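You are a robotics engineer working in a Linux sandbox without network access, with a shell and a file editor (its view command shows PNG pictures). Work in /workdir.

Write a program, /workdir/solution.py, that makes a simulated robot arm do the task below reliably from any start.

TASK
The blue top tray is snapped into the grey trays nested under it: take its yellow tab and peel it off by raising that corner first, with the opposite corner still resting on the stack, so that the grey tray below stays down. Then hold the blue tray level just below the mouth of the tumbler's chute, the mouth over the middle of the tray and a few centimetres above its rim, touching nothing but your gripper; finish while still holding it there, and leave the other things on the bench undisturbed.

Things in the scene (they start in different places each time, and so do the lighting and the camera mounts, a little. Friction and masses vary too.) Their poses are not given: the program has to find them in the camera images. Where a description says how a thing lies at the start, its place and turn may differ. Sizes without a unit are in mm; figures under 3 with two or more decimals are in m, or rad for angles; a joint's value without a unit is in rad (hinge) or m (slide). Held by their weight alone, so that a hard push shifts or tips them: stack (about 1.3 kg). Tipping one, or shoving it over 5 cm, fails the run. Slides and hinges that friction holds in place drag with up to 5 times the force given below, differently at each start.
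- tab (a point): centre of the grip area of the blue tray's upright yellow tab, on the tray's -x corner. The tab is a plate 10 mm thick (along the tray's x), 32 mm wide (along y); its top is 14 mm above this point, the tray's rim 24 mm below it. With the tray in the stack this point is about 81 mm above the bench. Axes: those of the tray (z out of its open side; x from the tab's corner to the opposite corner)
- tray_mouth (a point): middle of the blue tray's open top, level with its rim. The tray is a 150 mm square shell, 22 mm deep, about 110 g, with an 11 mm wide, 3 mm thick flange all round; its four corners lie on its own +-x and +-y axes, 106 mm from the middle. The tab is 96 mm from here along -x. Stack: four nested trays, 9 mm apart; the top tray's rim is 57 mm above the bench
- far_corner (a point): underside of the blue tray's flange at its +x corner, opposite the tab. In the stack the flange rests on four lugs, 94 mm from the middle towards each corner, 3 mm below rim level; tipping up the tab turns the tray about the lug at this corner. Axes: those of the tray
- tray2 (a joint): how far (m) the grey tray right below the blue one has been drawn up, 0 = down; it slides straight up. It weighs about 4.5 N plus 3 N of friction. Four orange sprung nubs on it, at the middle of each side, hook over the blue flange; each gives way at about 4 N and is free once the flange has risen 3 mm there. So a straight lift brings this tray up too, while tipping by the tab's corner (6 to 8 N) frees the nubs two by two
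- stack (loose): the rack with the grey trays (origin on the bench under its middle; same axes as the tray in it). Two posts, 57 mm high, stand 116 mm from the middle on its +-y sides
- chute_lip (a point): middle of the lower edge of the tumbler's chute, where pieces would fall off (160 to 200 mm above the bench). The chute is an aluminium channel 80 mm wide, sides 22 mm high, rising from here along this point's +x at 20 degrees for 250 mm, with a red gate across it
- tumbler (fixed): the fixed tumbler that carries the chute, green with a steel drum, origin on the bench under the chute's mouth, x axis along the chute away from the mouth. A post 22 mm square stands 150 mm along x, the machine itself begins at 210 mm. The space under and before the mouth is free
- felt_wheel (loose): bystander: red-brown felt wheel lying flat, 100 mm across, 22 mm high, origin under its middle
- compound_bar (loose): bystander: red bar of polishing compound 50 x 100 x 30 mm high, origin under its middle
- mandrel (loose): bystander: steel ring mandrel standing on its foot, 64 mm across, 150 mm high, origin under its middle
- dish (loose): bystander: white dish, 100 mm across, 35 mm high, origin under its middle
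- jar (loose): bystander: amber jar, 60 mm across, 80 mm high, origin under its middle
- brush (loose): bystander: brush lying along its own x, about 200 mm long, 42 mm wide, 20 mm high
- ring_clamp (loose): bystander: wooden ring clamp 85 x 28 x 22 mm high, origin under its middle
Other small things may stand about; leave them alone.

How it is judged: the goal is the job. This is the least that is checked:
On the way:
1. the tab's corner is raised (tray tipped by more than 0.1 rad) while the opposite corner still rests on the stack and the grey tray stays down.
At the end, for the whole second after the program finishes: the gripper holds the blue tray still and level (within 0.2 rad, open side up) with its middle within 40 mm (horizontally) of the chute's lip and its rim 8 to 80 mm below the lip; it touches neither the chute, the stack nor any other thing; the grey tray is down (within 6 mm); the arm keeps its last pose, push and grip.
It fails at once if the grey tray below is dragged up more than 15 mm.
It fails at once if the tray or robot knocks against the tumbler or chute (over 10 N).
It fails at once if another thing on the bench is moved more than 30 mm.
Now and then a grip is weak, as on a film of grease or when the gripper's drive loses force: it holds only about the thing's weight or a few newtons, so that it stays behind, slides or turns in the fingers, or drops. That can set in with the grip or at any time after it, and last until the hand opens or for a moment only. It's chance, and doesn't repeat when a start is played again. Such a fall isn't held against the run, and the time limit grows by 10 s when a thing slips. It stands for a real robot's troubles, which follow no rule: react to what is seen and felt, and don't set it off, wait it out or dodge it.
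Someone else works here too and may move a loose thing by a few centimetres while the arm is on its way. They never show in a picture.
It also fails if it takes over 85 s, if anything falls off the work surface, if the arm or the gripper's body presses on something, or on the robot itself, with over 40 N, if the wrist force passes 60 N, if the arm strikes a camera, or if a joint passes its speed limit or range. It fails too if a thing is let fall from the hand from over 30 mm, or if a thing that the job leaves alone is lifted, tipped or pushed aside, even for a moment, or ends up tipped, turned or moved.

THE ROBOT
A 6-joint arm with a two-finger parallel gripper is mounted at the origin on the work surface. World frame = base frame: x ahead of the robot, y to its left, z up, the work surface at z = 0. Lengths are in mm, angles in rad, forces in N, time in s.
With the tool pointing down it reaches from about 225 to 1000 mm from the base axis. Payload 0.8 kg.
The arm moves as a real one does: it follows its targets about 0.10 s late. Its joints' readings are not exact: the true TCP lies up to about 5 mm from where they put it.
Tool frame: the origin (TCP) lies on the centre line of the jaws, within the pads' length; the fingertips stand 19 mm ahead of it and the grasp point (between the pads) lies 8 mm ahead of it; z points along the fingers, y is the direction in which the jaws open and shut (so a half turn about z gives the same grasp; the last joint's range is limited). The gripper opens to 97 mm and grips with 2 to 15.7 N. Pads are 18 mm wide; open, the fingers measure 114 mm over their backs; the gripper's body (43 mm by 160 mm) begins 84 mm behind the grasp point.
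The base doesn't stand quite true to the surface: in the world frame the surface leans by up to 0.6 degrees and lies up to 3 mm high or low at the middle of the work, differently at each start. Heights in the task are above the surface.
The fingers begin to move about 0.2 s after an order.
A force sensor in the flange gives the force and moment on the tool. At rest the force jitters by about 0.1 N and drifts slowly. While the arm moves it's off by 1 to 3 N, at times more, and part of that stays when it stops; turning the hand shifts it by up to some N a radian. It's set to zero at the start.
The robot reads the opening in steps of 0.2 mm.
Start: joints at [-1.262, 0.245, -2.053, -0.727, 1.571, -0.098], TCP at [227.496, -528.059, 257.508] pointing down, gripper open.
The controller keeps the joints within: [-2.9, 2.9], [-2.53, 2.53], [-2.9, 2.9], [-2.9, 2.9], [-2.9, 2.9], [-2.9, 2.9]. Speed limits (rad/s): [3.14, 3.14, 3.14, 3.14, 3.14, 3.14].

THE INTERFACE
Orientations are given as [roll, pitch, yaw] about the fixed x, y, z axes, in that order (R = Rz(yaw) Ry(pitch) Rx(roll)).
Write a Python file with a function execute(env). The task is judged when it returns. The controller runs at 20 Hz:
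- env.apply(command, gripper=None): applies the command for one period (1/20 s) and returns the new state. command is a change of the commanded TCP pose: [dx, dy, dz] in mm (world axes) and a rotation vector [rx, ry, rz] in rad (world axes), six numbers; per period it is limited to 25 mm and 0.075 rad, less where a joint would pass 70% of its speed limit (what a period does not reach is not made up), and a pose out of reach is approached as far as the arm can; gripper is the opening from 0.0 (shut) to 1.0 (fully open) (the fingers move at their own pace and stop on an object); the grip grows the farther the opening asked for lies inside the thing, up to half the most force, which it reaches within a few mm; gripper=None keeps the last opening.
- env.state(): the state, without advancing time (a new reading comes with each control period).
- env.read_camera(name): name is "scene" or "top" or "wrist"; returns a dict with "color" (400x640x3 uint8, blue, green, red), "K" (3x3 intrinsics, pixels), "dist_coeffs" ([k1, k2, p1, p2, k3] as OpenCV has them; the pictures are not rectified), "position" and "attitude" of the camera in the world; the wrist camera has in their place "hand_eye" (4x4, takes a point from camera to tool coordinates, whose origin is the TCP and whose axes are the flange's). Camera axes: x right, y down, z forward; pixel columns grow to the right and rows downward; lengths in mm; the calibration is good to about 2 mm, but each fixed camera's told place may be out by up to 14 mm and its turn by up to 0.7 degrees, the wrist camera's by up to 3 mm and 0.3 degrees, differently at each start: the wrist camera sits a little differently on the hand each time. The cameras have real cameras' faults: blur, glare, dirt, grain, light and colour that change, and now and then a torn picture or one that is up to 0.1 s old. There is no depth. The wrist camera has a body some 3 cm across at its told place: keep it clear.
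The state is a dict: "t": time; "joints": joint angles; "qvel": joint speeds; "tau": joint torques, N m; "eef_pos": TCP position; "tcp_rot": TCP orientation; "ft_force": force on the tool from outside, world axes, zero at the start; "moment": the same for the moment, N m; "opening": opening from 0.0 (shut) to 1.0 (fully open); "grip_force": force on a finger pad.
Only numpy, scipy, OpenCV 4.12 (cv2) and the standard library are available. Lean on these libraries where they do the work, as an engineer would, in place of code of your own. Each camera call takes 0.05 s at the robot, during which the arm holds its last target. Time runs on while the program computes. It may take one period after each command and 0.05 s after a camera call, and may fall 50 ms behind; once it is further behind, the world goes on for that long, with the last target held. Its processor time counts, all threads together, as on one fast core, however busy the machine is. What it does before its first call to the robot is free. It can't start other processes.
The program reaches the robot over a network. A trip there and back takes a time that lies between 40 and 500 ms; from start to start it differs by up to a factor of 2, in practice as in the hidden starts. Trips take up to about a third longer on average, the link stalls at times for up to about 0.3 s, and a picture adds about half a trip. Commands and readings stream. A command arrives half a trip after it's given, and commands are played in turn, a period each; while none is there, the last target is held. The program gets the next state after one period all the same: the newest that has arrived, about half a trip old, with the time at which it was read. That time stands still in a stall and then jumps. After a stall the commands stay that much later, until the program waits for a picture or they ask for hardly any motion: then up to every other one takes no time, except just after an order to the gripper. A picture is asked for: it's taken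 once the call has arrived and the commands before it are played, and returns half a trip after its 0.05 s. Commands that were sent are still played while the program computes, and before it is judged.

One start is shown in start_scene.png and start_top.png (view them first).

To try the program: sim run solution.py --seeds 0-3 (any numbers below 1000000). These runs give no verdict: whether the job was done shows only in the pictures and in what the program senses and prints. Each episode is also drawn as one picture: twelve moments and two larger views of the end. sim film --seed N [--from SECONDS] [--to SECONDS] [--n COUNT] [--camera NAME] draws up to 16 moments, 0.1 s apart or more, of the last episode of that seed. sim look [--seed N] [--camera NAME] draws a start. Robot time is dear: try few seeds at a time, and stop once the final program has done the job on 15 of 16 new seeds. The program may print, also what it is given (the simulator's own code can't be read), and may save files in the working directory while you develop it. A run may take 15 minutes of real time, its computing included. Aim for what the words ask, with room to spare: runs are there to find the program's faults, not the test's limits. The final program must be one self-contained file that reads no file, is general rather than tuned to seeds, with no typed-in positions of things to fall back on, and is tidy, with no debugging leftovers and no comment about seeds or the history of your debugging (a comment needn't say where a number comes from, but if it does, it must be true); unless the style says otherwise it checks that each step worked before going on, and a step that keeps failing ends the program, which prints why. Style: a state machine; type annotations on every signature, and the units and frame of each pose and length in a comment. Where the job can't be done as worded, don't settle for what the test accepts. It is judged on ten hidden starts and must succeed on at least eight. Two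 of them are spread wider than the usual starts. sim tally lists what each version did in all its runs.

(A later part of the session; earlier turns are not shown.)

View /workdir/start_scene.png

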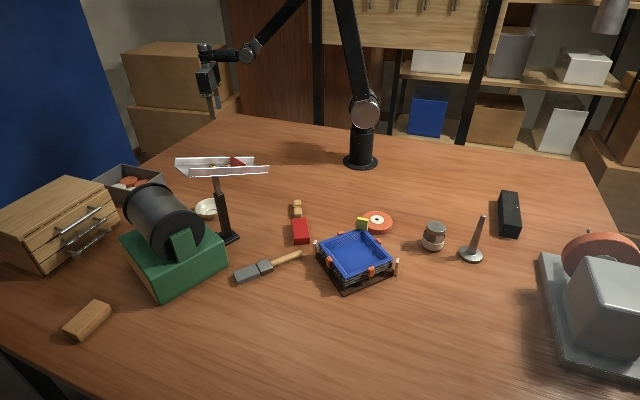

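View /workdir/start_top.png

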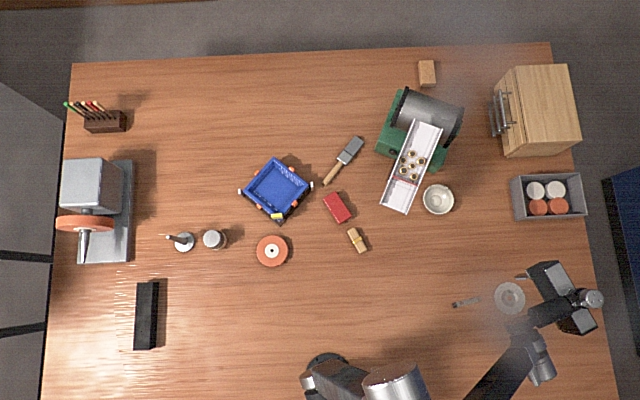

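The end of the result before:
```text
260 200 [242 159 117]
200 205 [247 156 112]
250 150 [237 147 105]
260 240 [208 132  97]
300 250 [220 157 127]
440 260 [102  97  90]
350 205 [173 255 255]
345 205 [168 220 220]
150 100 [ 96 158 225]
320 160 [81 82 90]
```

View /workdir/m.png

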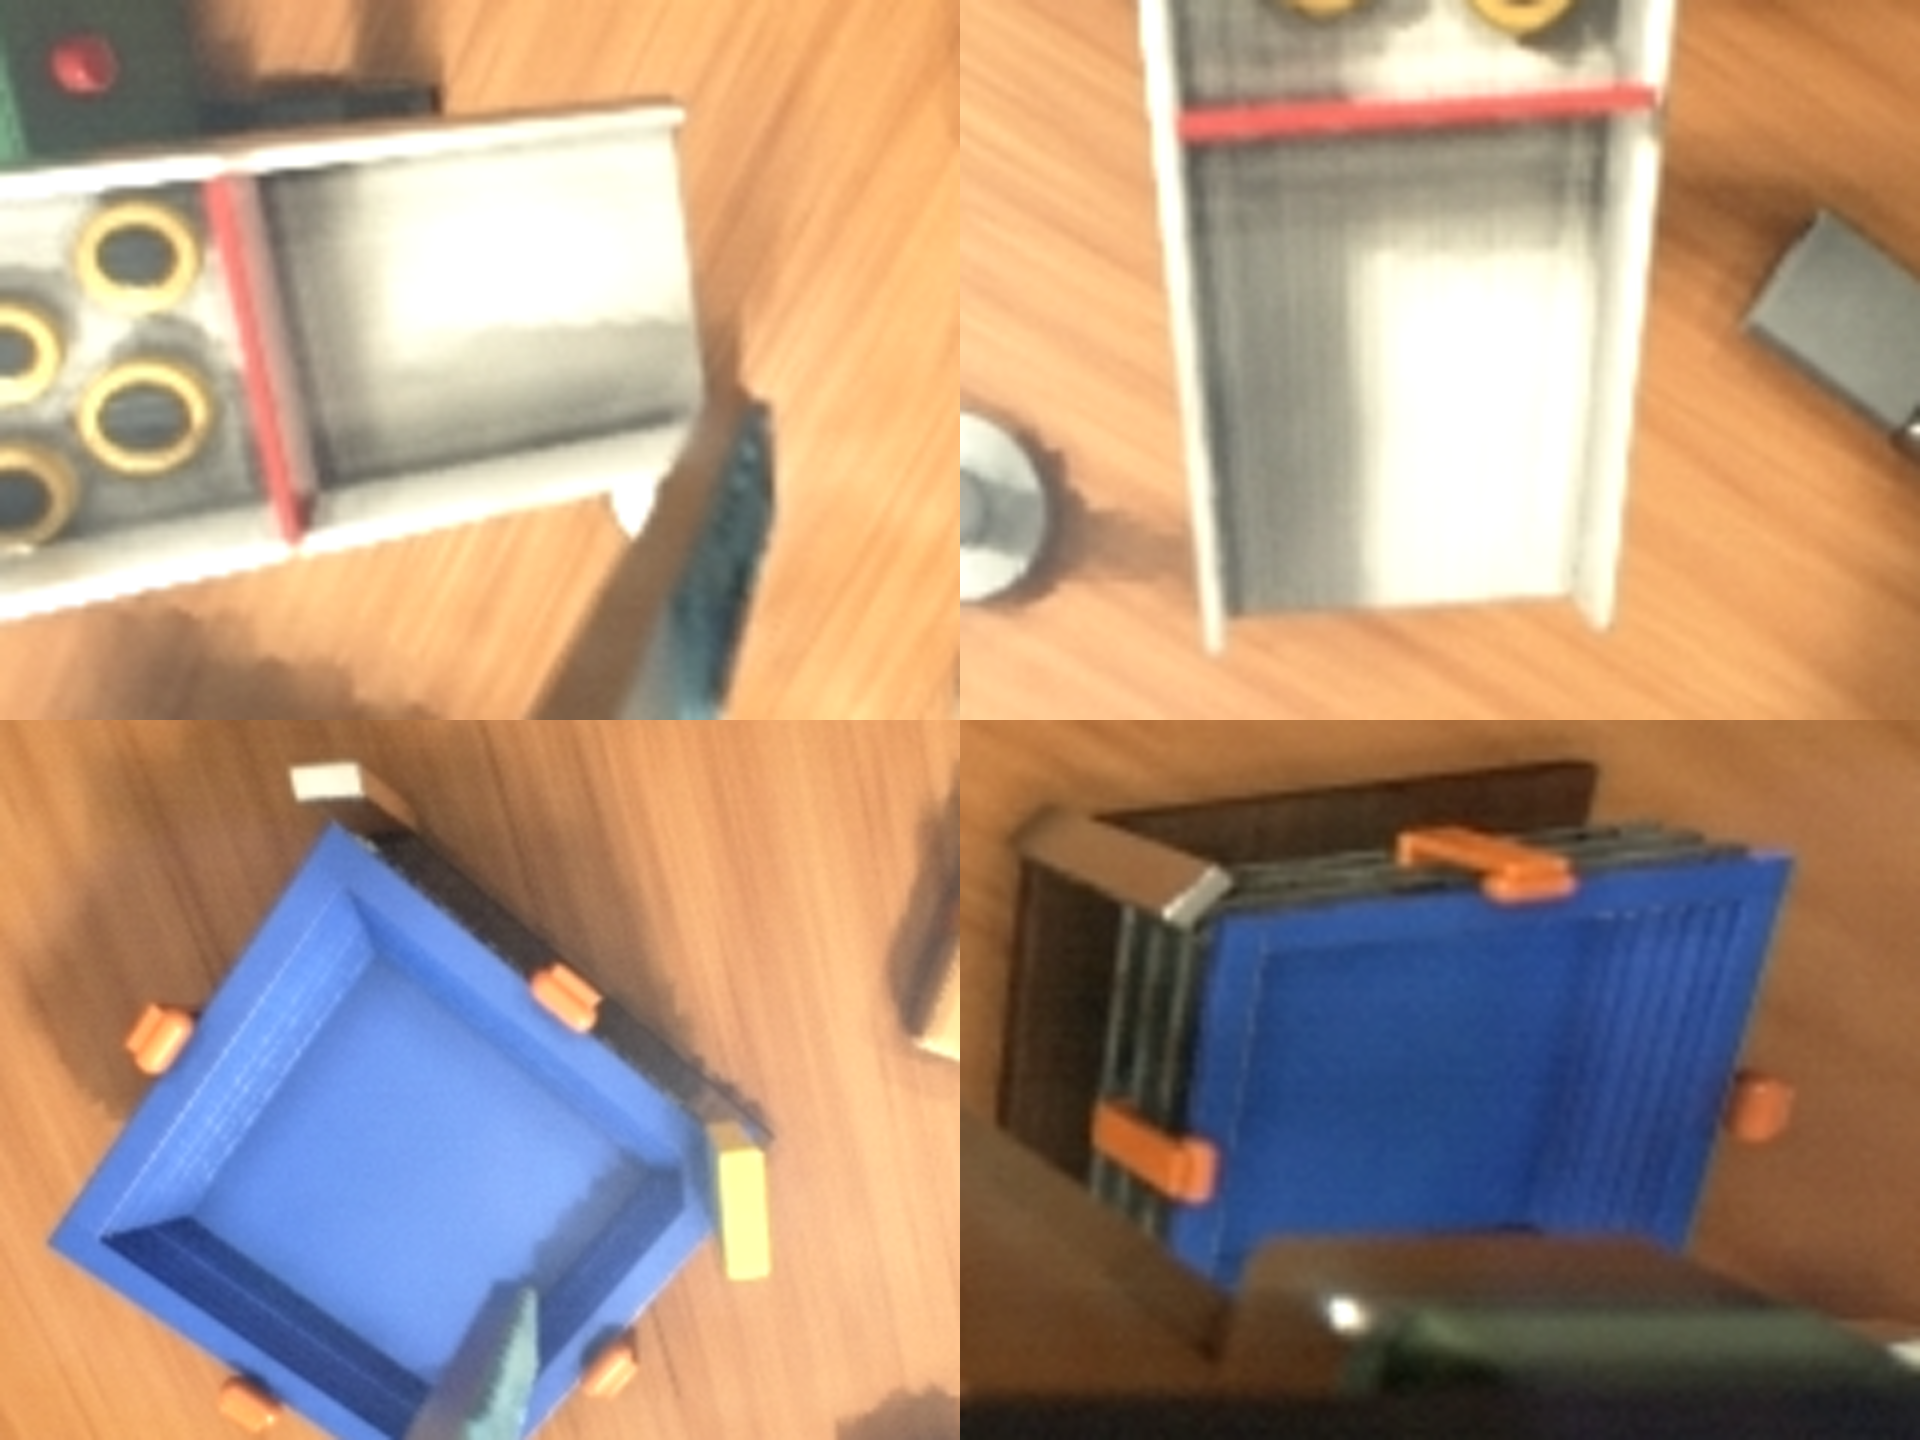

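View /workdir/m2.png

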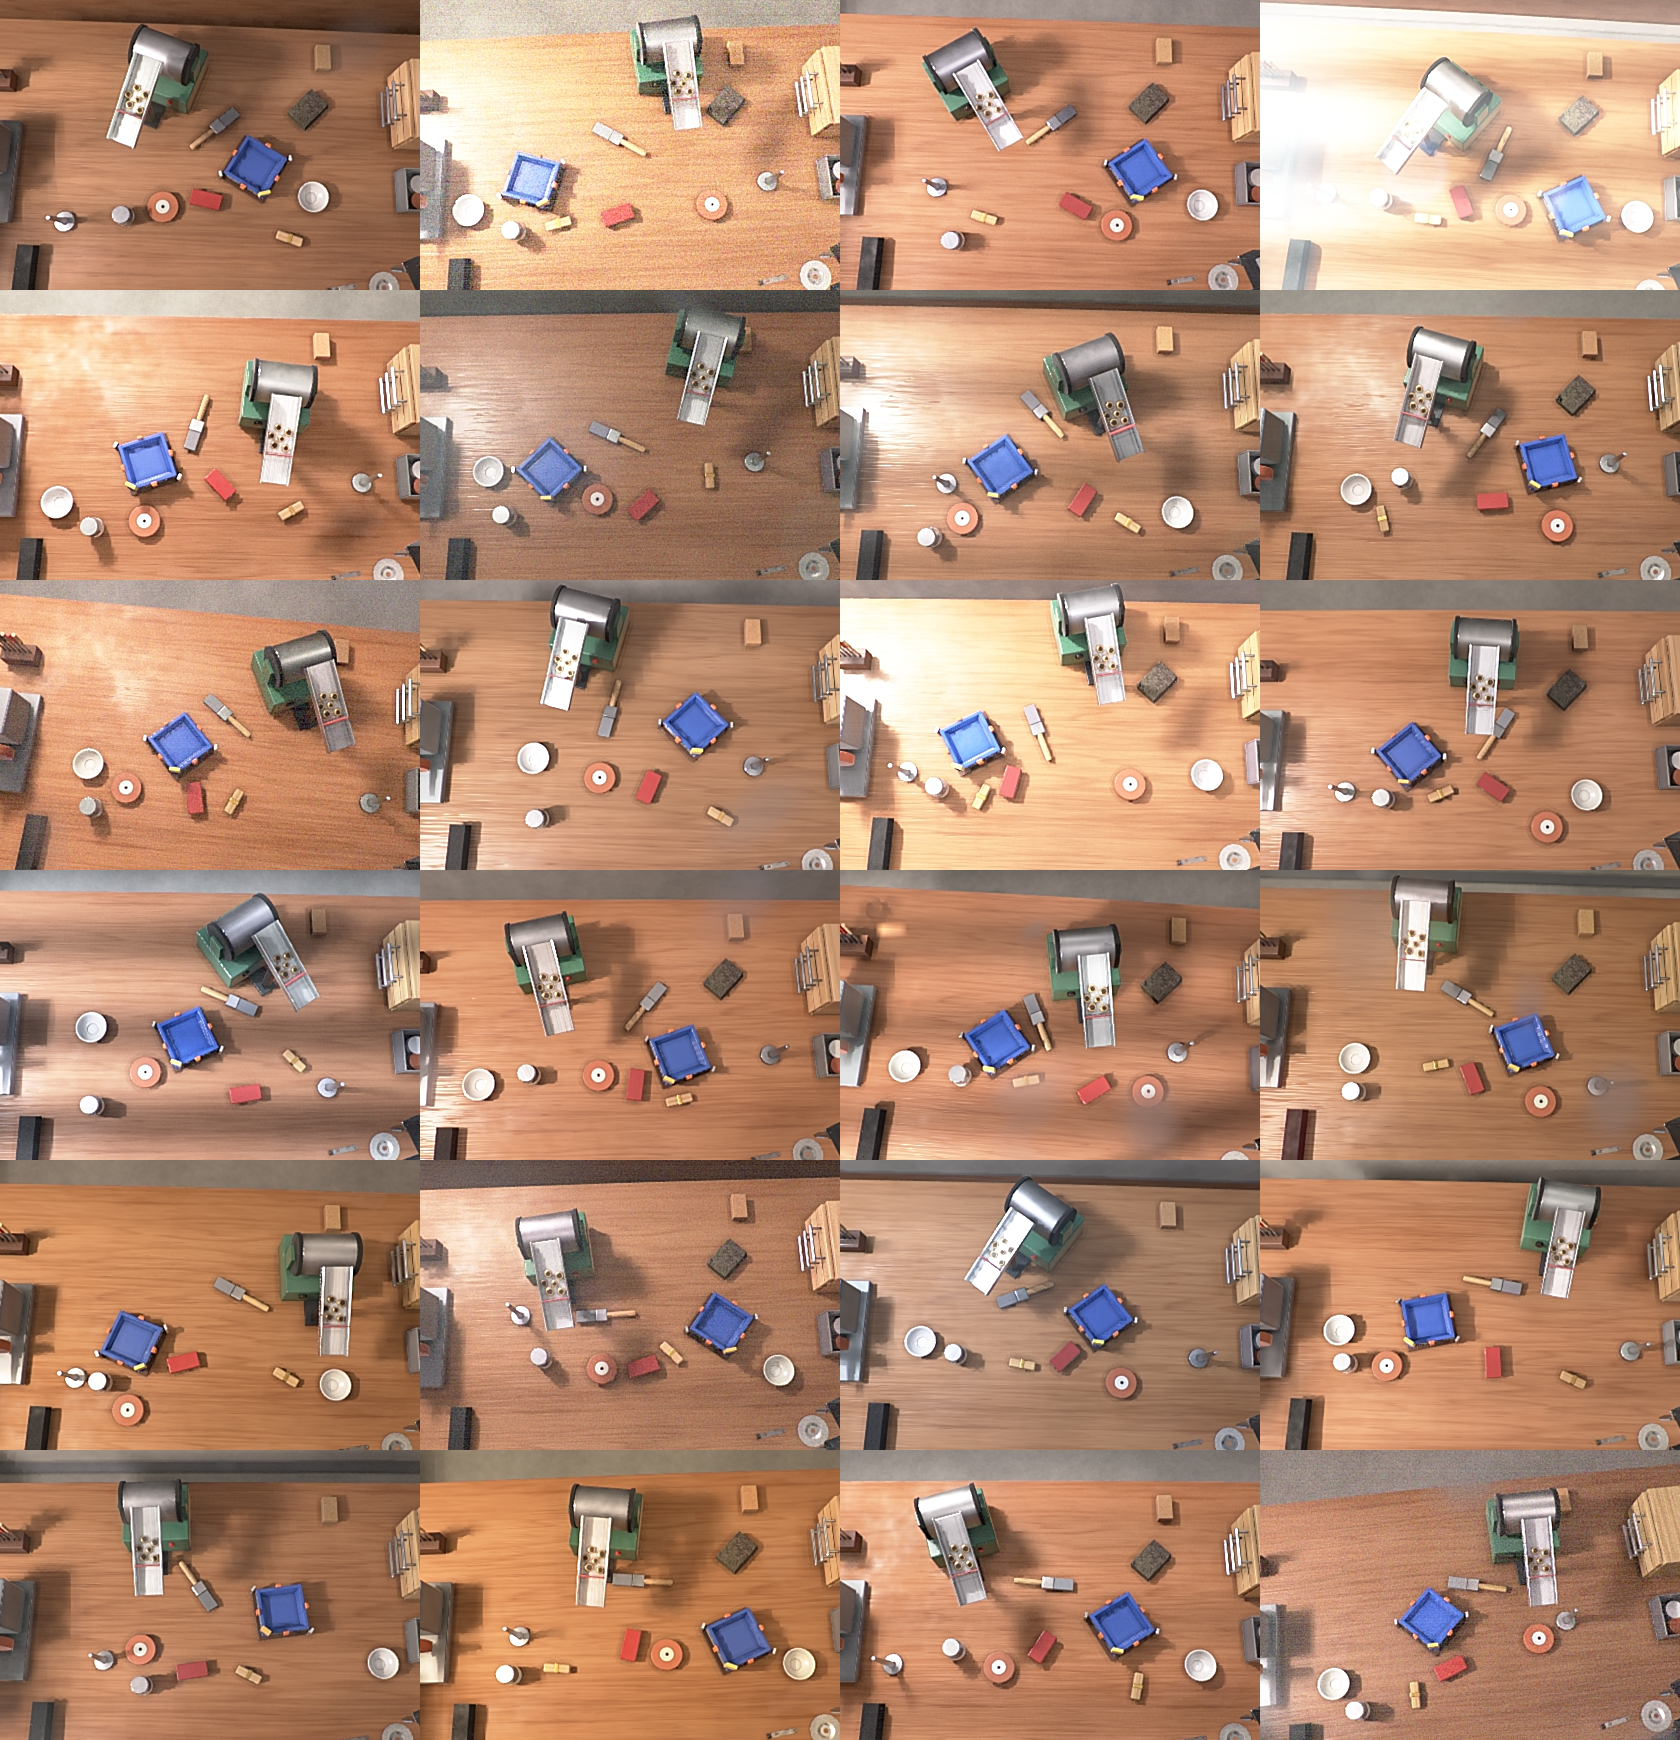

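```bash
cd /workdir; cat > t2.py <<'E'
import cv2,numpy as np,pickle
from scipy.spatial.transform import Rotation as R
np.set_printoptions(precision=1,suppress=True)
s=pickle.load(open('d/p1.pkl','rb'))
def ray(i,u,v):
    c=s[i];T=np.eye(4);T[:3,:3]=R.from_euler('xyz',c['s']['tcp_rot']).as_matrix();T[:3,3]=c['s']['eef_pos'];T=T@c['hand_eye']
    d=T[:3,:3]@np.linalg.solve(c['K'],[u-.42,v-.42,1]);return T[:3,3],d/np.linalg.norm(d)
def tri(*o):
    A=0;b=0;rs=[ray(*x) for x in o]
    for p,d in rs: M=np.eye(3)-np.outer(d,d);A=A+M;b=b+M@p
    X=np.linalg.solve(A,b);print(X,[round(np.linalg.norm(np.cross(X-p,d)),1) for p,d in rs]);return X
tri((4,283.3,177.2),(5,378.5,145),(6,423,45))
tri((5,311.2,148.7),(6,294,54))
a=tri((4,208,190),(5,385.3,56.2));b=tri((4,218.7,249.7),(5,307,61.3))
l=tri((4,287.2,227.5),(5,314.7,142.8))
print('mandrel tip');tri((5,241,113),(6,181,16))
print('foot');tri((5,269,124),(6,245,76))
print('green'); 
E
python3 t2.py
```

```text
[603.2 182.  216.4] [np.float64(1.8), np.float64(0.9), np.float64(2.3)]
[562.1 250.2 207.7] [np.float64(0.2), np.float64(0.2)]
[663.8 225.8 254.6] [np.float64(1.6), np.float64(1.6)]
[628.2 285.4 253.8] [np.float64(0.5), np.float64(0.5)]
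[570.6 250.4 195.2] [np.float64(0.1), np.float64(0.1)]
mandrel tip
[556.6 363.3 156.4] [np.float64(0.0), np.float64(0.0)]
foot
[558.7 366.5  12.1] [np.float64(1.3), np.float64(1.3)]
green
```

```bash
cd /workdir; cat > core.py <<'E'
"""Peel the blue tray off its stack and hold it under the mouth of the tumbler's chute.

Lengths are in mm, angles in rad, forces in N, times in s. A pose is a 4x4 matrix that takes
points from the named frame to the world (robot base) frame, unless a comment says otherwise.
  tray frame:  origin in the middle of the rim, x from the tab to the far corner, z out of the tray
  chute frame: origin in the middle of the lip, x level and away from the mouth, z up
  tool frame:  origin at the TCP, y along the jaws' travel, z along the fingers
"""
from __future__ import annotations

from dataclasses import dataclass
from enum import Enum, auto
from typing import Any, Callable

import cv2
import numpy as np
from scipy.ndimage import map_coordinates
from scipy.optimize import least_squares, minimize
from scipy.spatial.transform import Rotation

Array = np.ndarray

# ---- Tray (mm, tray frame)
TRAY_CORNER = 106.07                                 # middle to a corner
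TRAY_DEPTH = 22.0
FLANGE_THICKNESS = 3.0
TAB_X = -96.0
TAB_TOP = 38.0
PIVOT = np.array([94.0, 0.0, -3.0])                  # the lug under the far corner
CORNERS = TRAY_CORNER * np.array([[1.0, 0, 0], [0, 1, 0], [-1, 0, 0], [0, -1, 0]])
STACK_RIM = 57.0                                     # mm above the bench, tray in the stack

# ---- Chute (mm; along its floor, across it and square to its floor, from the lip)
CHUTE_SLOPE = np.radians(20.0)
CHUTE_HALF_WIDTH = 40.0
CHUTE_SIDE = 22.0
GATE_ALONG, GATE_TOP = 82.0, 27.0
LIP_HEIGHTS = (160.0, 200.0)                         # mm above the bench
MACHINE_AHEAD, MACHINE_HEIGHT = 270.0, 80.0          # chute x and height of the visible green

# ---- Robot
PERIOD = 0.05                                        # s
MAX_OPENING = 97.0                                   # mm
FINGERTIP = 19.0                                     # mm, tool z
BODY_ROW = 283                                       # wrist picture row where the hand's body begins


# ------------------------------------------------------------------------------------ geometry
def pose(position: Any = (0.0, 0.0, 0.0), rotvec: Any = (0.0, 0.0, 0.0)) -> Array:
    """Pose from a position (mm) and a rotation vector (rad), both in the parent frame."""
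    result = np.eye(4)
    result[:3, :3] = cv2.Rodrigues(np.array(rotvec, float))[0]
    result[:3, 3] = position
    return result


def pose_from_rpy(position: Any, rpy: Any) -> Array:
    """Pose from a position (mm) and roll, pitch, yaw (rad), both in the parent frame."""
    return pose(position, Rotation.from_euler("xyz", rpy).as_rotvec())


def level_pose(position: Any, yaw: float) -> Array:
    """Pose with z up at a position (mm) and yaw (rad) in the parent frame."""
    return pose(position, (0.0, 0.0, yaw))


def transform(frame: Array, points: Any) -> Array:
    """Points (..., 3; mm) given in `frame`, expressed in its parent frame."""
    return np.asarray(points) @ frame[:3, :3].T + frame[:3, 3]


def heading(frame: Array) -> float:
    """Yaw (rad) of a frame's x axis in its parent frame."""
    return float(np.arctan2(frame[1, 0], frame[0, 0]))


def tilt(frame: Array) -> float:
    """Angle (rad) between a frame's z axis and its parent's."""
    return float(np.arccos(np.clip(frame[2, 2], -1.0, 1.0)))


def wrap(angle: float) -> float:
    """The same angle within -pi..pi (rad)."""
    return (angle + np.pi) % (2 * np.pi) - np.pi


def difference(a: Array, b: Array) -> tuple[float, float]:
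    """Distance (mm) and angle (rad) between two poses in the same parent frame."""
    turn = Rotation.from_matrix(a[:3, :3] @ b[:3, :3].T).magnitude()
    return float(np.linalg.norm(a[:3, 3] - b[:3, 3])), float(turn)


def grid(*axes: Any) -> Array:
    """All combinations of the values on the axes, one per row."""
    return np.stack(np.meshgrid(*axes, indexing="ij"), -1).reshape(-1, len(axes))


# ---------------------------------------------------------------------------------- perception
@dataclass
class View:
    """A rectified picture and where it was taken from."""
    image: Array                # BGR, float32
    intrinsics: Array           # 3x3, pixels
    camera: Array               # pose of the camera, mm, world
    hand: Array | None          # pose of the tool, mm, world; None for a fixed camera

    def project(self, points: Array) -> Array:
        """Pixels (..., 2) of points (..., 3; mm, world)."""
        rays = (points - self.camera[:3, 3]) @ (self.intrinsics @ self.camera[:3, :3].T).T
        return rays[..., :2] / np.maximum(rays[..., 2:], 1.0)

    def on_plane(self, pixels: Array, height: float) -> Array:
        """Points (n, 3; mm, world) where the pixels' rays meet the plane z = height (mm, world)."""
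        rays = np.c_[pixels, np.ones(len(pixels))] @ (self.camera[:3, :3] @ np.linalg.inv(self.intrinsics)).T
        return self.camera[:3, 3] + rays * (height - self.camera[2, 3]) / np.minimum(rays[:, 2:], -1e-6)

    def sample(self, feature: Array, points: Array) -> Array:
        """Values of a feature image at points (n, m, 3; mm, world); NaN where they are out of sight."""
        visible = feature if self.hand is None else feature[:BODY_ROW]
        pixels = self.project(points).astype(np.float32)
        return cv2.remap(visible, pixels, None, cv2.INTER_LINEAR, borderValue=np.nan)

    def log_channels(self, blur: float) -> tuple[Array, Array, Array]:
        """Logarithms of blue, green and red after a blur (pixels); their differences ignore shade."""
        return cv2.split(np.log(cv2.GaussianBlur(self.image, (0, 0), blur) + 12.0))

    def pixels_per_mm(self, point: Array) -> float:
        """Scale of the picture at a point (mm, world)."""
        depth = (point - self.camera[:3, 3]) @ self.camera[:3, 2]
        return float(self.intrinsics[0, 0] / max(depth, 100.0))


def make_view(shot: dict[str, Any], hand: Array) -> View:
    """View from a camera reading; `hand` is the tool's pose (mm, world) when it was taken."""
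    image = shot["color"]
    if np.any(shot["dist_coeffs"]):
        image = cv2.undistort(image, shot["K"], shot["dist_coeffs"])
    image = image.astype(np.float32)
    if "hand_eye" in shot:
        return View(image, shot["K"], hand @ shot["hand_eye"], hand)
    return View(image, shot["K"], pose_from_rpy(shot["position"], shot["attitude"]), None)


def in_workspace(point: Array) -> bool:
    """Whether a point (mm, world) lies in the part of the bench the arm can work on."""
    return bool(point[0] > 50.0 and abs(point[1]) < 700.0 and 150.0 < np.hypot(*point[:2]) < 1150.0)


def find_blob(view: View, mask: Array, height: float, reach: float, min_area: float) -> Array | None:
    """Mask of the largest blob in the workspace, with the pieces within `reach` (mm) of its middle.

    The blobs are taken to lie at z = height (mm, world); min_area is in mm^2.
    """
    mask = cv2.morphologyEx(mask.astype(np.uint8), cv2.MORPH_OPEN, np.ones((3, 3), np.uint8))
    count, labels, stats, middles = cv2.connectedComponentsWithStats(mask)
    places = view.on_plane(middles, height)
    areas = stats[:, cv2.CC_STAT_AREA]
    blobs = [i for i in range(1, count) if areas[i] > 20 and in_workspace(places[i])]
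    if not blobs:
        return None
    main = max(blobs, key=lambda i: areas[i])
    if areas[main] < min_area * view.pixels_per_mm(places[main]) ** 2:
        return None
    pieces = [i for i in blobs if areas[i] > 0.08 * areas[main] and np.linalg.norm(places[i] - places[main]) < reach]
    return np.isin(labels, pieces).astype(np.uint8)


def tray_mask(view: View, height: float) -> Array | None:
    """Mask of the blue tray, taken to lie near z = height (mm, world)."""
    blue, green, red = view.log_channels(1.0)
    blueness = np.minimum(blue - green + 0.25 * (green - red), blue - red)
    if view.hand is not None:
        blueness[BODY_ROW + 25:] = 0.0
    rough = find_blob(view, blueness > 0.16, height, 130.0, 2500.0)
    if rough is None:
        return None
    return find_blob(view, blueness > max(0.14, 0.5 * np.median(blueness[rough > 0])), height, 130.0, 2500.0)


def outline_points(view: View, mask: Array) -> Array:
    """Sub-pixel points (n, 2) on the convex part of a blue mask's outline."""
    contours, _ = cv2.findContours(mask, cv2.RETR_EXTERNAL, cv2.CHAIN_APPROX_NONE)
    points = np.vstack(contours)[:, 0].astype(float)
    hull = cv2.convexHull(points.astype(np.float32))[:, 0]
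    distances, normals = polygon_distances(hull, points)
    last_row = view.image.shape[0] - 5 if view.hand is None else BODY_ROW
    keep = (distances > -2.5) & (points > 4).all(1) & (points < (view.image.shape[1] - 5, last_row)).all(1)
    points, normals = points[keep][::2], normals[keep][::2]
    blue, green, red = cv2.split(cv2.GaussianBlur(view.image, (0, 0), 0.7))
    steps = np.arange(-3.0, 4.01, 0.5)
    rays = points[:, None] + steps[:, None] * normals[:, None]
    profiles = map_coordinates(blue - 0.7 * green - 0.3 * red, [rays[..., 1], rays[..., 0]], order=1)
    falls = np.maximum(-np.diff(profiles, axis=1), 0.0) ** 2 + 1e-9
    return points + normals * (falls @ (steps[1:] - 0.25) / falls.sum(1))[:, None]


def polygon_distances(hull: Array, points: Array) -> tuple[Array, Array]:
    """Signed distances (outside positive) of points (n, 2) from a convex hull, and its normals there."""
    edges = np.roll(hull, -1, axis=0) - hull
    normals = np.c_[edges[:, 1], -edges[:, 0]] / np.maximum(np.linalg.norm(edges, axis=1), 1e-9)[:, None]
    distances = points @ normals.T - (hull * normals).sum(1)
    return distances.max(1), normals[distances.argmax(1)]


def guess_tray(view: View, mask: Array, height: float) -> Array:
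    """Level pose (mm, world) of the square round a tray mask at z = height; any corner may be its x."""
    outline = np.vstack(cv2.findContours(mask, cv2.RETR_EXTERNAL, cv2.CHAIN_APPROX_SIMPLE)[0])[:, 0]
    middle, _, degrees = cv2.minAreaRect(view.on_plane(outline, height)[:, :2].astype(np.float32))
    return level_pose((*middle, height), np.radians(degrees + 45.0))


def face_tab(view: View, tray: Array) -> Array | None:
    """The tray's pose (mm, world) turned by quarters so that -x has the yellow tab; None if unseen."""
    blue, green, red = view.log_channels(0.7)
    yellowness = np.minimum(green - blue, 0.35 + 2.0 * (green - red))
    turns = [tray @ level_pose((0, 0, 0), k * np.pi / 2) for k in range(4)]
    patch = grid(TAB_X + np.arange(-12, 13, 2), np.arange(-20, 21, 4), (TAB_TOP - 10, TAB_TOP))
    values = np.nan_to_num(view.sample(yellowness, np.array([transform(t, patch) for t in turns])), nan=-1.0)
    scores = np.percentile(values, 85, axis=1)
    second, best = np.argsort(scores)[-2:]
    return turns[best] if scores[best] > 0.1 and scores[best] - scores[second] > 0.06 else None


def fit_tray(view: View, mask: Array, guess: Array) -> Array | None:
    """Pose of the tray (mm, world) whose flange best matches the mask's outline; None if none does."""
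    points = outline_points(view, mask)
    if len(points) < 30:
        return None
    flange = np.vstack([CORNERS, CORNERS - (0.0, 0.0, FLANGE_THICKNESS)])

    def placed(change: Array) -> Array:
        return guess @ pose(change[:3], change[3:] / 100.0)

    def misses(change: Array) -> Array:
        corners = view.project(transform(placed(change), flange))
        hull = cv2.convexHull(corners.astype(np.float32), returnPoints=False)[:, 0]
        return np.r_[polygon_distances(corners[hull], points)[0], 0.01 * change]

    change = np.zeros(6)
    for loss, scale in (("soft_l1", 2.0), ("cauchy", 0.7)):
        change = least_squares(misses, change, loss=loss, f_scale=scale, max_nfev=20, ftol=1e-4).x
    tray = placed(change)
    inliers = points[np.abs(misses(change)[:-6]) < 1.5]
    corners = cv2.convexHull(view.project(transform(tray, CORNERS)).astype(np.float32))[:, 0]
    _, support = np.unique(polygon_distances(corners, inliers)[1], axis=0, return_counts=True)
    return tray if len(inliers) > 0.6 * len(points) and (support >= 5).sum() == 4 else None


def chute_points(along: Any, across: Any, above: Any) -> Array:
    """Points (mm, chute frame) from all combinations of distances along, across and above the floor."""
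    return transform(pose(rotvec=(0.0, -CHUTE_SLOPE, 0.0)), grid(along, across, above))


def place(points: Array, lips: Array) -> Array:
    """Points (m, 3; mm, chute frame) in the world, for each row of x, y, z (mm), yaw (rad) of the lip."""
    cos, sin = np.cos(lips[:, 3:]), np.sin(lips[:, 3:])
    x, y, z = points.T
    return np.stack([lips[:, :1] + cos * x - sin * y, lips[:, 1:2] + sin * x + cos * y, lips[:, 2:3] + z], -1)


def contrast(view: View, feature: Array, high: Array, low: Array, scale: float) -> Array:
    """Mean soft vote (-1..1) per row that the feature is higher at `high` than at `low` (mm, world)."""
    return np.nan_to_num(np.tanh((view.sample(feature, high) - view.sample(feature, low)) / scale)).mean(1)


def chute_scorer(view: View, near: Array, margin: float, samples: int) -> Callable[[Array], Array]:
    """Function that rates rows of lip x, y, z, yaw (mm, rad, world) by the chute's edges and gate.

    It compares the picture `margin` (mm) to each side of an edge; `near` (mm, world) sets the scale.
    """
    scale = view.pixels_per_mm(near)
    margin = max(margin, 1.2 / scale)
    blue, green, red = view.log_channels(max(0.7, 0.5 * margin * scale))
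    paleness, redness = blue - 0.5 * red, red - green
    along, across = np.linspace(8.0, 200.0, 2 * samples), np.linspace(-28.0, 28.0, samples)
    sides = [chute_points(along, (-w, w), [CHUTE_SIDE]) for w in (CHUTE_HALF_WIDTH - margin, CHUTE_HALF_WIDTH + margin)]
    lip = [chute_points([s], across, [0.0]) for s in (margin, -margin)]
    gate = [chute_points(GATE_ALONG + s * np.array([-1, 1]), across, [GATE_TOP]) for s in (0.0, 3.0 + 1.5 * margin)]
    parts = ((0.5, paleness, sides, 0.3), (0.25, paleness, lip, 0.3), (0.25, redness, gate, 0.4))

    def score(lips: Array) -> Array:
        return sum(weight * contrast(view, feature, place(high, lips), place(low, lips), soft)
                   for weight, feature, (high, low), soft in parts)

    return score


def find_machine(view: View) -> Array | None:
    """Middle (mm, world) of the green that shows of the tumbler."""
    blue, green, red = view.log_channels(1.2)
    greenness = np.minimum(green - red, 2.0 * (green - blue))
    mask = find_blob(view, greenness > 0.07, MACHINE_HEIGHT, 260.0, 1000.0)
    return None if mask is None else view.on_plane(np.argwhere(mask)[:, ::-1], MACHINE_HEIGHT).mean(0)


def guess_chute(views: list[View], machine: Array) -> Array:
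    """Rough lip x, y, z, yaw (mm, rad, world) from the fixed cameras and the machine's place (mm, world)."""
    shifts = np.arange(-80.0, 81.0, 10.0)
    away = np.arctan2(machine[1], machine[0])
    lips = grid(machine[0] + shifts, machine[1] + shifts, [np.mean(LIP_HEIGHTS)], away + np.arange(-1.4, 1.41, 0.07))
    lips[:, :2] -= MACHINE_AHEAD * np.c_[np.cos(lips[:, 3]), np.sin(lips[:, 3])]
    return lips[np.argmax(sum(chute_scorer(view, machine, 10.0, 3)(lips) for view in views))]


def fit_chute(views: list[View], guess: Array, reach: float) -> tuple[Array, float]:
    """Lip x, y, z, yaw (mm, rad, world) within `reach` (mm) of a guess, and the worst view's score."""
    shifts = np.linspace(-reach, reach, 2 * round(reach / 7.0) + 1)
    lips = grid(guess[0] + shifts, guess[1] + shifts, np.linspace(*LIP_HEIGHTS, 5), guess[3] + shifts[::2] / 200.0)
    lip = lips[np.argmax(sum(chute_scorer(view, guess[:3], 7.0, 3)(lips) for view in views))]
    unit = np.array([1.0, 1.0, 1.5, 0.008])
    for margin in (5.0, 2.0):
        scorers = [chute_scorer(view, lip[:3], margin, 10) for view in views]
        simplex = np.vstack([lip, lip + np.diag(margin * unit)]) / unit
        lip = unit * minimize(lambda p: -sum(s(p[None] * unit)[0] for s in scorers), simplex[0], method="Nelder-Mead",
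                              options={"initial_simplex": simplex, "xatol": 0.3, "fatol": 1e-3, "maxfev": 120}).x
    return lip, min(float(s(lip[None])[0]) for s in scorers)
E
cat > t3.py <<'E'
from core import *
import pickle,time
np.set_printoptions(precision=2,suppress=True)
s=pickle.load(open('d/p1.pkl','rb'))
V=[make_view(c,pose_from_rpy(c['s']['eef_pos'],c['s']['tcp_rot'])) for c in s]
for i in (0,1,2,3,7,8):
    t=time.time();v=V[i];m=tray_mask(v,57);g=guess_tray(v,m,57);g2=face_tab(v,g)
    f=fit_tray(v,m,g if g2 is None else g2)
    print(i,g[:3,3],g2 is not None and heading(g2),f is not None and (f[:3,3],heading(f),f[:3,2]),time.time()-t, find_machine(v))
t=time.time();g=guess_chute(V[:1],find_machine(V[0]));print(g,time.time()-t)
print(guess_chute(V[1:2],find_machine(V[1])))
for vs in ([4],[5],[4,5]):
    t=time.time();print(fit_chute([V[i] for i in vs],g,42),time.time()-t)
E
python3 t3.py
```

```text
0 [ 542.06 -245.43   57.  ] -0.17411287811650045 (array([ 538.86, -240.5 ,   82.43]), -0.17820622946712103, array([ 0.05, -0.04,  1.  ])) 0.028717994689941406 [818.68 350.4   80.  ]
1 [ 522.48 -247.9    57.  ] -0.16008008312162764 (array([ 533.52, -239.65,   72.94]), -0.16480768170136734, array([-0.01, -0.01,  1.  ])) 0.01903557777404785 [874.11 410.09  80.  ]
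2 [ 539.69 -246.33   57.  ] -0.15967295236998183 (array([ 538.77, -247.15,   64.7 ]), -0.1646275840248747, array([-0.02,  0.  ,  1.  ])) 0.028867006301879883 None
3 [ 539.46 -245.58   57.  ] -0.16756183473004185 (array([ 537.2 , -245.81,   63.2 ]), -0.16406586818485405, array([-0.01,  0.  ,  1.  ])) 0.030811071395874023 None
7 [ 541.95 -244.97   57.  ] -0.17844344436507825 (array([ 539.02, -240.76,   81.56]), -0.1803241541297072, array([ 0.05, -0.04,  1.  ])) 0.025185346603393555 [818.61 350.62  80.  ]
8 [ 521.81 -248.45   57.  ] -0.1519342057163751 (array([ 530.36, -241.9 ,   70.04]), -0.1655483924244298, array([-0.  , -0.01,  1.  ])) 0.024878263473510742 [873.59 413.09  80.  ]
[608.06 224.75 180.     0.61] 0.05000042915344238
[831.03 104.91 180.     1.14]
(array([587.26, 220.21, 200.92,   0.56]), 0.8459094762802124) 0.05025076866149902
(array([589.23, 220.32, 199.62,   0.55]), 0.7013799548149109) 0.0602717399597168
(array([588.39, 220.15, 199.85,   0.57]), 0.6779620051383972) 0.1221466064453125
```

```bash
cd /workdir; cat > t4.py <<'E'
from core import *
import pickle,time
c=pickle.load(open('d/p1.pkl','rb'))[0]
out=[]
for i in list(range(1,9))+list(range(11,35)):
    c['color']=cv2.imread(f'pics/look_{i}.png');v=make_view(c,None);im=v.image.astype(np.uint8).copy()
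    m=find_machine(v)
    if m is not None:
        g=guess_chute([v],m);l,sc=fit_chute([v],g,14)
        for x,col in ((g,(0,0,255)),(l,(0,255,0))):
            p=v.project(place(chute_points([0,250],[-40,40],[22]),x[None])[0])[[0,1,3,2]];cv2.polylines(im,[p.round().astype(np.int32)],True,col)
        cv2.putText(im,f'{sc:.2f}',(120,40),0,.6,(0,0,0),2)
    k=tray_mask(v,57)
    if k is not None:
        g=guess_tray(v,k,57);g2=face_tab(v,g)
        cv2.polylines(im,[v.project(transform(g,CORNERS)).round().astype(np.int32)],True,(0,255,0))
        if g2 is not None: cv2.circle(im,tuple(v.project(transform(g2,[-96,0,38])).round().astype(int).tolist()),6,(0,0,255),2)
    out.append(im[20:260,140:500])
cv2.imwrite('m.png',np.vstack([np.hstack(out[i:i+4]) for i in range(0,32,4)]))
E
python3 t4.py
```

View /workdir/m.png

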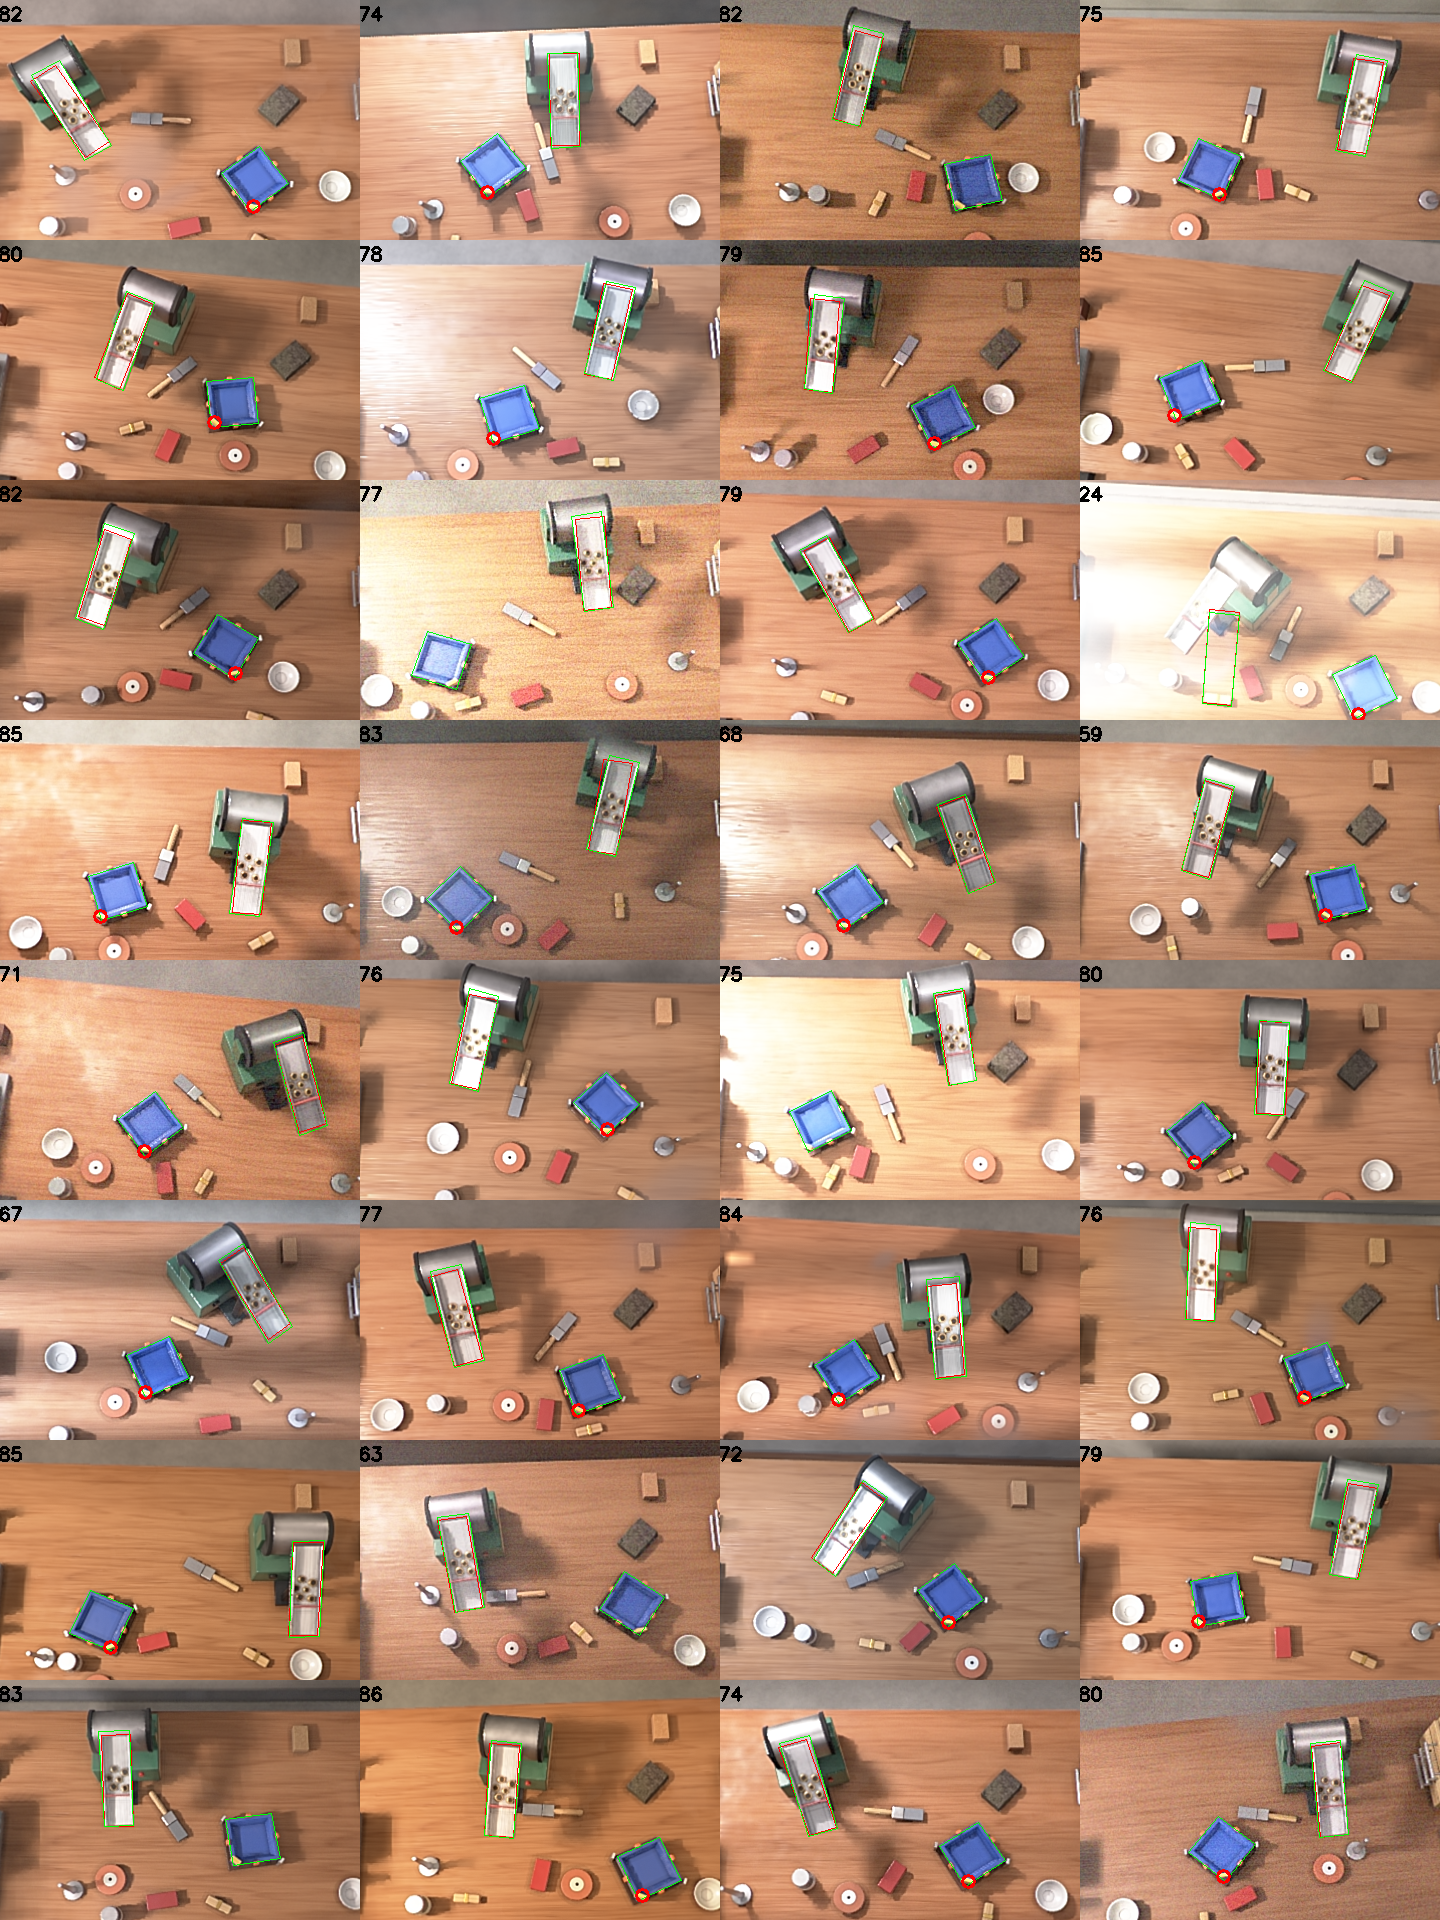

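```bash
cd /workdir; cat > rest.py <<'E'


# -------------------------------------------------------------------------------------- motion
class StepFailed(Exception):
    """A step's check did not pass."""


class Slipped(Exception):
    """The tray has moved in the fingers or left them."""


def hand_down(position: Any, yaw: float) -> Array:
    """Pose of the tool pointing down at a position (mm, world) with its x axis at a yaw (rad, world)."""
    return pose_from_rpy(position, (np.pi, 0.0, yaw))


def twist(hand: Array) -> float:
    """The hand's yaw less its bearing from the base (rad): about minus the last joint's angle."""
    return wrap(heading(hand) - np.arctan2(hand[1, 3], hand[0, 3]))


class Arm:
    def __init__(self, env: Any) -> None:
        self.env = env
        self.state: dict[str, Any] = env.state()
        self.target = self.hand()
        self.guard = None

    def hand(self) -> Array:
        return pose_from_rpy(self.state["eef_pos"], self.state["tcp_rot"])

    def gap(self) -> float:
        return float(self.state["opening"] * MAX_OPENING)

    def step(self, target: Array, gap: float | None = None) -> None:
        turn = cv2.Rodrigues(target[:3, :3] @ self.target[:3, :3].T)[0].ravel()
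        self.state = self.env.apply(np.r_[target[:3, 3] - self.target[:3, 3], turn], None if gap is None else gap / MAX_OPENING)
        self.target = target
        if self.guard: self.guard()

    def follow(self, path, duration: float) -> None:
        u = np.linspace(0.0, 1.0, max(int(np.ceil(duration / PERIOD)), 4) + 1)[1:]
        for share in u * u * (3.0 - 2.0 * u):
            self.step(path(share))

    def move(self, goal: Array, speed: float) -> None:
        start = self.target
        shift = goal[:3, 3] - start[:3, 3]
        swing = wrap(np.arctan2(goal[1, 3], goal[0, 3]) - np.arctan2(start[1, 3], start[0, 3]))
        yaw = twist(goal) - twist(start) + swing
        lean = Rotation.from_matrix((level_pose((0, 0, 0), yaw) @ start)[:3, :3].T @ goal[:3, :3]).as_rotvec()

        def path(share: float) -> Array:
            between = level_pose((0, 0, 0), share * yaw) @ start @ pose(rotvec=share * lean)
            between[:3, 3] = start[:3, 3] + share * shift
            return between

        length = max(np.linalg.norm(shift), 300.0 * (abs(yaw) + np.linalg.norm(lean)))
        self.follow(path, max(1.5 * length / speed, np.sqrt(6.0 * length / (2.5 * speed))))

    def settle(self) -> None:
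        for count in range(30):
            self.step(self.target)
            if count >= 4 and difference(self.hand(), self.target)[0] < 3.0 and np.abs(self.state["qvel"]).max() < 0.01:
                return
        self.target = self.hand()

    def look(self, camera: str) -> View:
        for _ in range(6):
            self.step(self.target)
        shot = self.env.read_camera(camera)
        self.state = self.env.state()
        return make_view(shot, self.hand())


def desc(T):
    return None if T is None else (T[:3,3].round(1), round(heading(T),3), T[:3,2].round(3))

def see(v,h,guess=None):
    m=tray_mask(v,h)
    g=guess if guess is not None else face_tab(v,guess_tray(v,m,h))
    return fit_tray(v,m,g)

def execute(env: Any) -> None:
    np.set_printoptions(precision=2,suppress=True,linewidth=200)
    arm=Arm(env)
    top=arm.look('top'); arm.look('scene')
    g=guess_tray(top,tray_mask(top,57),57)
    lip,sc=fit_chute([top],guess_chute([top],find_machine(top)),14); print('top',lip,sc)
    arm.step(arm.target,55.)
    C=level_pose([*lip[:2],0],lip[3])
    vs=[]
    for p,y in (((-120,-30,350),0.),((-55,20,300),0.)):
        arm.move(hand_down(transform(C,p),lip[3]+y),400); vs.append(arm.look('wrist'))
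        print(fit_chute(vs[-1:],lip,35))
    lip,sc=fit_chute(vs,lip,35); print('lip',lip,sc,arm.state['t'])
    az=np.arctan2(g[1,3],g[0,3])
    arm.move(hand_down(transform(C,(-130,0,300)),lip[3]),400)
    arm.move(hand_down(transform(level_pose([g[0,3],g[1,3],0],az),(-50,-50,240)),az+np.pi/2),400)
    T=see(arm.look('wrist'),57);print('over',desc(T))
    side=min((1,-1),key=lambda s:abs(wrap(heading(T)+s*np.pi/2-az)))
    G=hand_down((TAB_X,0,27),side*np.pi/2)
    for h in (50,0):
        arm.move(level_pose(T[:3,3],heading(T))@pose((0,0,h))@G,300 if h else 100)
        T=see(arm.look('wrist'),57,T);print('h',h,desc(T),arm.state['t'])
    T=level_pose(T[:3,3],heading(T))
    arm.move(T@G,50);arm.settle()
    arm.step(arm.target,0.)
    for i in range(25): arm.step(arm.target)
    def inhand(n):
        v=arm.look('wrist');e=v.hand@np.linalg.inv(G);t=see(v,e[2,3],e);print(n,arm.state['t'],arm.gap(),arm.state['grip_force'],desc(t),'rel',desc(None if t is None else np.linalg.inv(e)@t))
    inhand('gripped')
    A=0.2
    def path(u):
        a=A*u
        return T@pose(PIVOT,(0,a,0))@pose(-PIVOT)@pose((TAB_X,0,27),(0,min(0.02,a),0))@pose((-TAB_X,0,-27))@G
    arm.follow(path,3.0)
    inhand('peeled')
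    arm.move(pose((0,0,50))@arm.target,100)
    T2=T.copy();T2[2,3]=200
    arm.move(T2@G,200)
    inhand('lifted')
    L=level_pose(lip[:3],lip[3])
    th=np.pi/4*(1 if wrap(heading(T)-lip[3])>0 else -1)
    arm.move(L@level_pose((-110,0,200-lip[2]),th)@G,200)
    arm.move(L@level_pose((-110,0,-35),th)@G,150)
    inhand('staged')
    arm.move(L@level_pose((0,0,-35),th)@G,100)
    inhand('final'); arm.look('scene')
    print(fit_chute([arm.look('wrist')],lip,7))
E
cat > logw.py <<'E'


_execute = execute
def execute(env):
    import pickle, os, time
    class W:
        def __init__(s): s.log=[]; s.shots=[]
        def state(s): return env.state()
        def apply(s,c,g=None):
            st=env.apply(c,g); s.log.append((np.array(c),g,st)); return st
        def read_camera(s,n):
            c=env.read_camera(n); s.shots.append(dict(c,name=n,s=env.state())); return c
    w=W()
    try: _execute(w)
    finally:
        name='d/r%06d.pkl'%(int(abs(w.shots[0]['position'][0])*1000)%1000000)
        print(name); pickle.dump((w.log,w.shots),open(name,'wb'))
E
cat core.py rest.py logw.py > dev.py; sim run dev.py --seeds 1-2
```

```text
seed 1: ran (32.67 s, 0.38 s of it while the program computed)
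  peaks (forces smoothed over 0.04 s; joint_speed as a share of its limit): {'wrist_N': 6.67, 'joint_speed': 0.34}
  printed:
    top [586.88 -60.07 216.09   0.  ] 0.7451871037483215
    (array([608.39, -81.69, 197.11,   0.03]), 0.5302845239639282)
    (array([609.53, -78.51, 195.88,   0.01]), 0.7362589836120605)
    lip [609.88 -79.83 193.93   0.02] 0.5134202837944031 6.3083
    over (array([601.1, 147.5,  62.9]), -0.154, array([0., 0., 1.]))
    h 50 (array([599.6, 147.1,  60.2]), -0.153, array([-0.01, -0.  ,  1.  ])) 12.05
    h 0 (array([600.6, 147.1,  60.8]), -0.152, array([-0.01, -0.01,  1.  ])) 14.0583
    gripped 16.7667 9.977257663628832 7.836870700120926 (array([611. , 148.7,  51.1]), -0.202, array([-0.  ,  0.09,  1.  ])) rel (array([10. ,  4.1, -9.6]), -0.05, array([-0.02,  0.09,  1.  ]))
    peeled 20.6083 10.169128003314 7.964727580547333 (array([610. , 149.5,  70. ]), -0.208, array([0.19, 0.06, 0.98])) rel (array([ 8.6,  4.2, -6.9]), -0.055, array([-0.04,  0.09,  0.99]))
    lifted 23.5417 9.977257663628832 7.852195054292679 (array([611.6, 149.6, 190.9]), -0.203, array([-0.  ,  0.1 ,  0.99])) rel (array([ 10.3,   4.4, -10.3]), -0.052, array([-0.01,  0.1 ,  0.99]))
    staged 26.8 10.169128003314 7.810181826353073 (array([508.9, -76. , 152.8]), -0.785, array([0.07, 0.05, 1.  ])) rel (array([ 1.8, 10.8, -6.8]), -0.015, array([0.01, 0.09, 1.  ]))
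    final 29.4167 10.169128003314 7.810880541801453 (array([624.5, -74.2, 150.7]), -0.794, array([0.14, 0.05, 0.99])) rel (array([ 6.2, 14.4, -9. ]), -0.026, array([0.07, 0.14, 0.99]))
    (array([634.21, -85.22, 208.08,  -0.14]), 0.017162412405014038)
    d/r282238.pkl
seed 2: stopped at 10.29 s: the program stopped with an error, or used up its computing time (10.29 s, 0.32 s of it while the program computed)
  peaks (forces smoothed over 0.04 s; joint_speed as a share of its limit): {'wrist_N': 0.76, 'joint_speed': 0.64}
  printed:
    Traceback (most recent call last):
      File "/workdir/dev.py", line 460, in execute
        try: _execute(w)
             ~~~~~~~~^^^
      File "/workdir/dev.py", line 416, in execute
        T=see(arm.look('wrist'),57);print('over',desc(T))
      File "/workdir/dev.py", line 398, in see
        return fit_tray(v,m,g)
      File "/workdir/dev.py", line 241, in fit_tray
        change = least_squares(misses, change, loss=loss, f_scale=scale, max_nfev=20, ftol=1e-4).x
                 ~~~~~~~~~~~~~^^^^^^^^^^^^^^^^^^^^^^^^^^^^^^^^^^^^^^^^^^^^^^^^^^^^^^^^^^^^^^^^^^
      File "/workdir/dev.py", line 235, in misses
        corners = view.project(transform(placed(change), flange))
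                                         ~~~~~~^^^^^^^^
      File "/workdir/dev.py", line 232, in placed
        return guess @ pose(change[:3], change[3:] / 100.0)
               ~~~~~~^~~~~~~~~~~~~~~~~~~~~~~~~~~~~~~~~~~~~~
    ValueError: matmul: Input operand 0 does not have enough dimensions (has 0, gufunc core with signature (n?,k),(k,m?)->(n?,m?) requires 1)
    top [663.58 142.23 255.61  -0.25] 0.8096190094947815
    (array([672.2 , 146.7 , 206.39,  -0.26]), 0.6508667469024658)
    (array([673.74, 146.19, 204.37,  -0.24]), 0.711510956287384)
    lip [673.14 146.29 204.56  -0.25] 0.6469898223876953 6.775
    d/r287865.pkl
seed 1 drawn, picture: /workdir/pics/film_4_1.png
seed 2 drawn, picture: /workdir/pics/film_4_2.png
2 run
```

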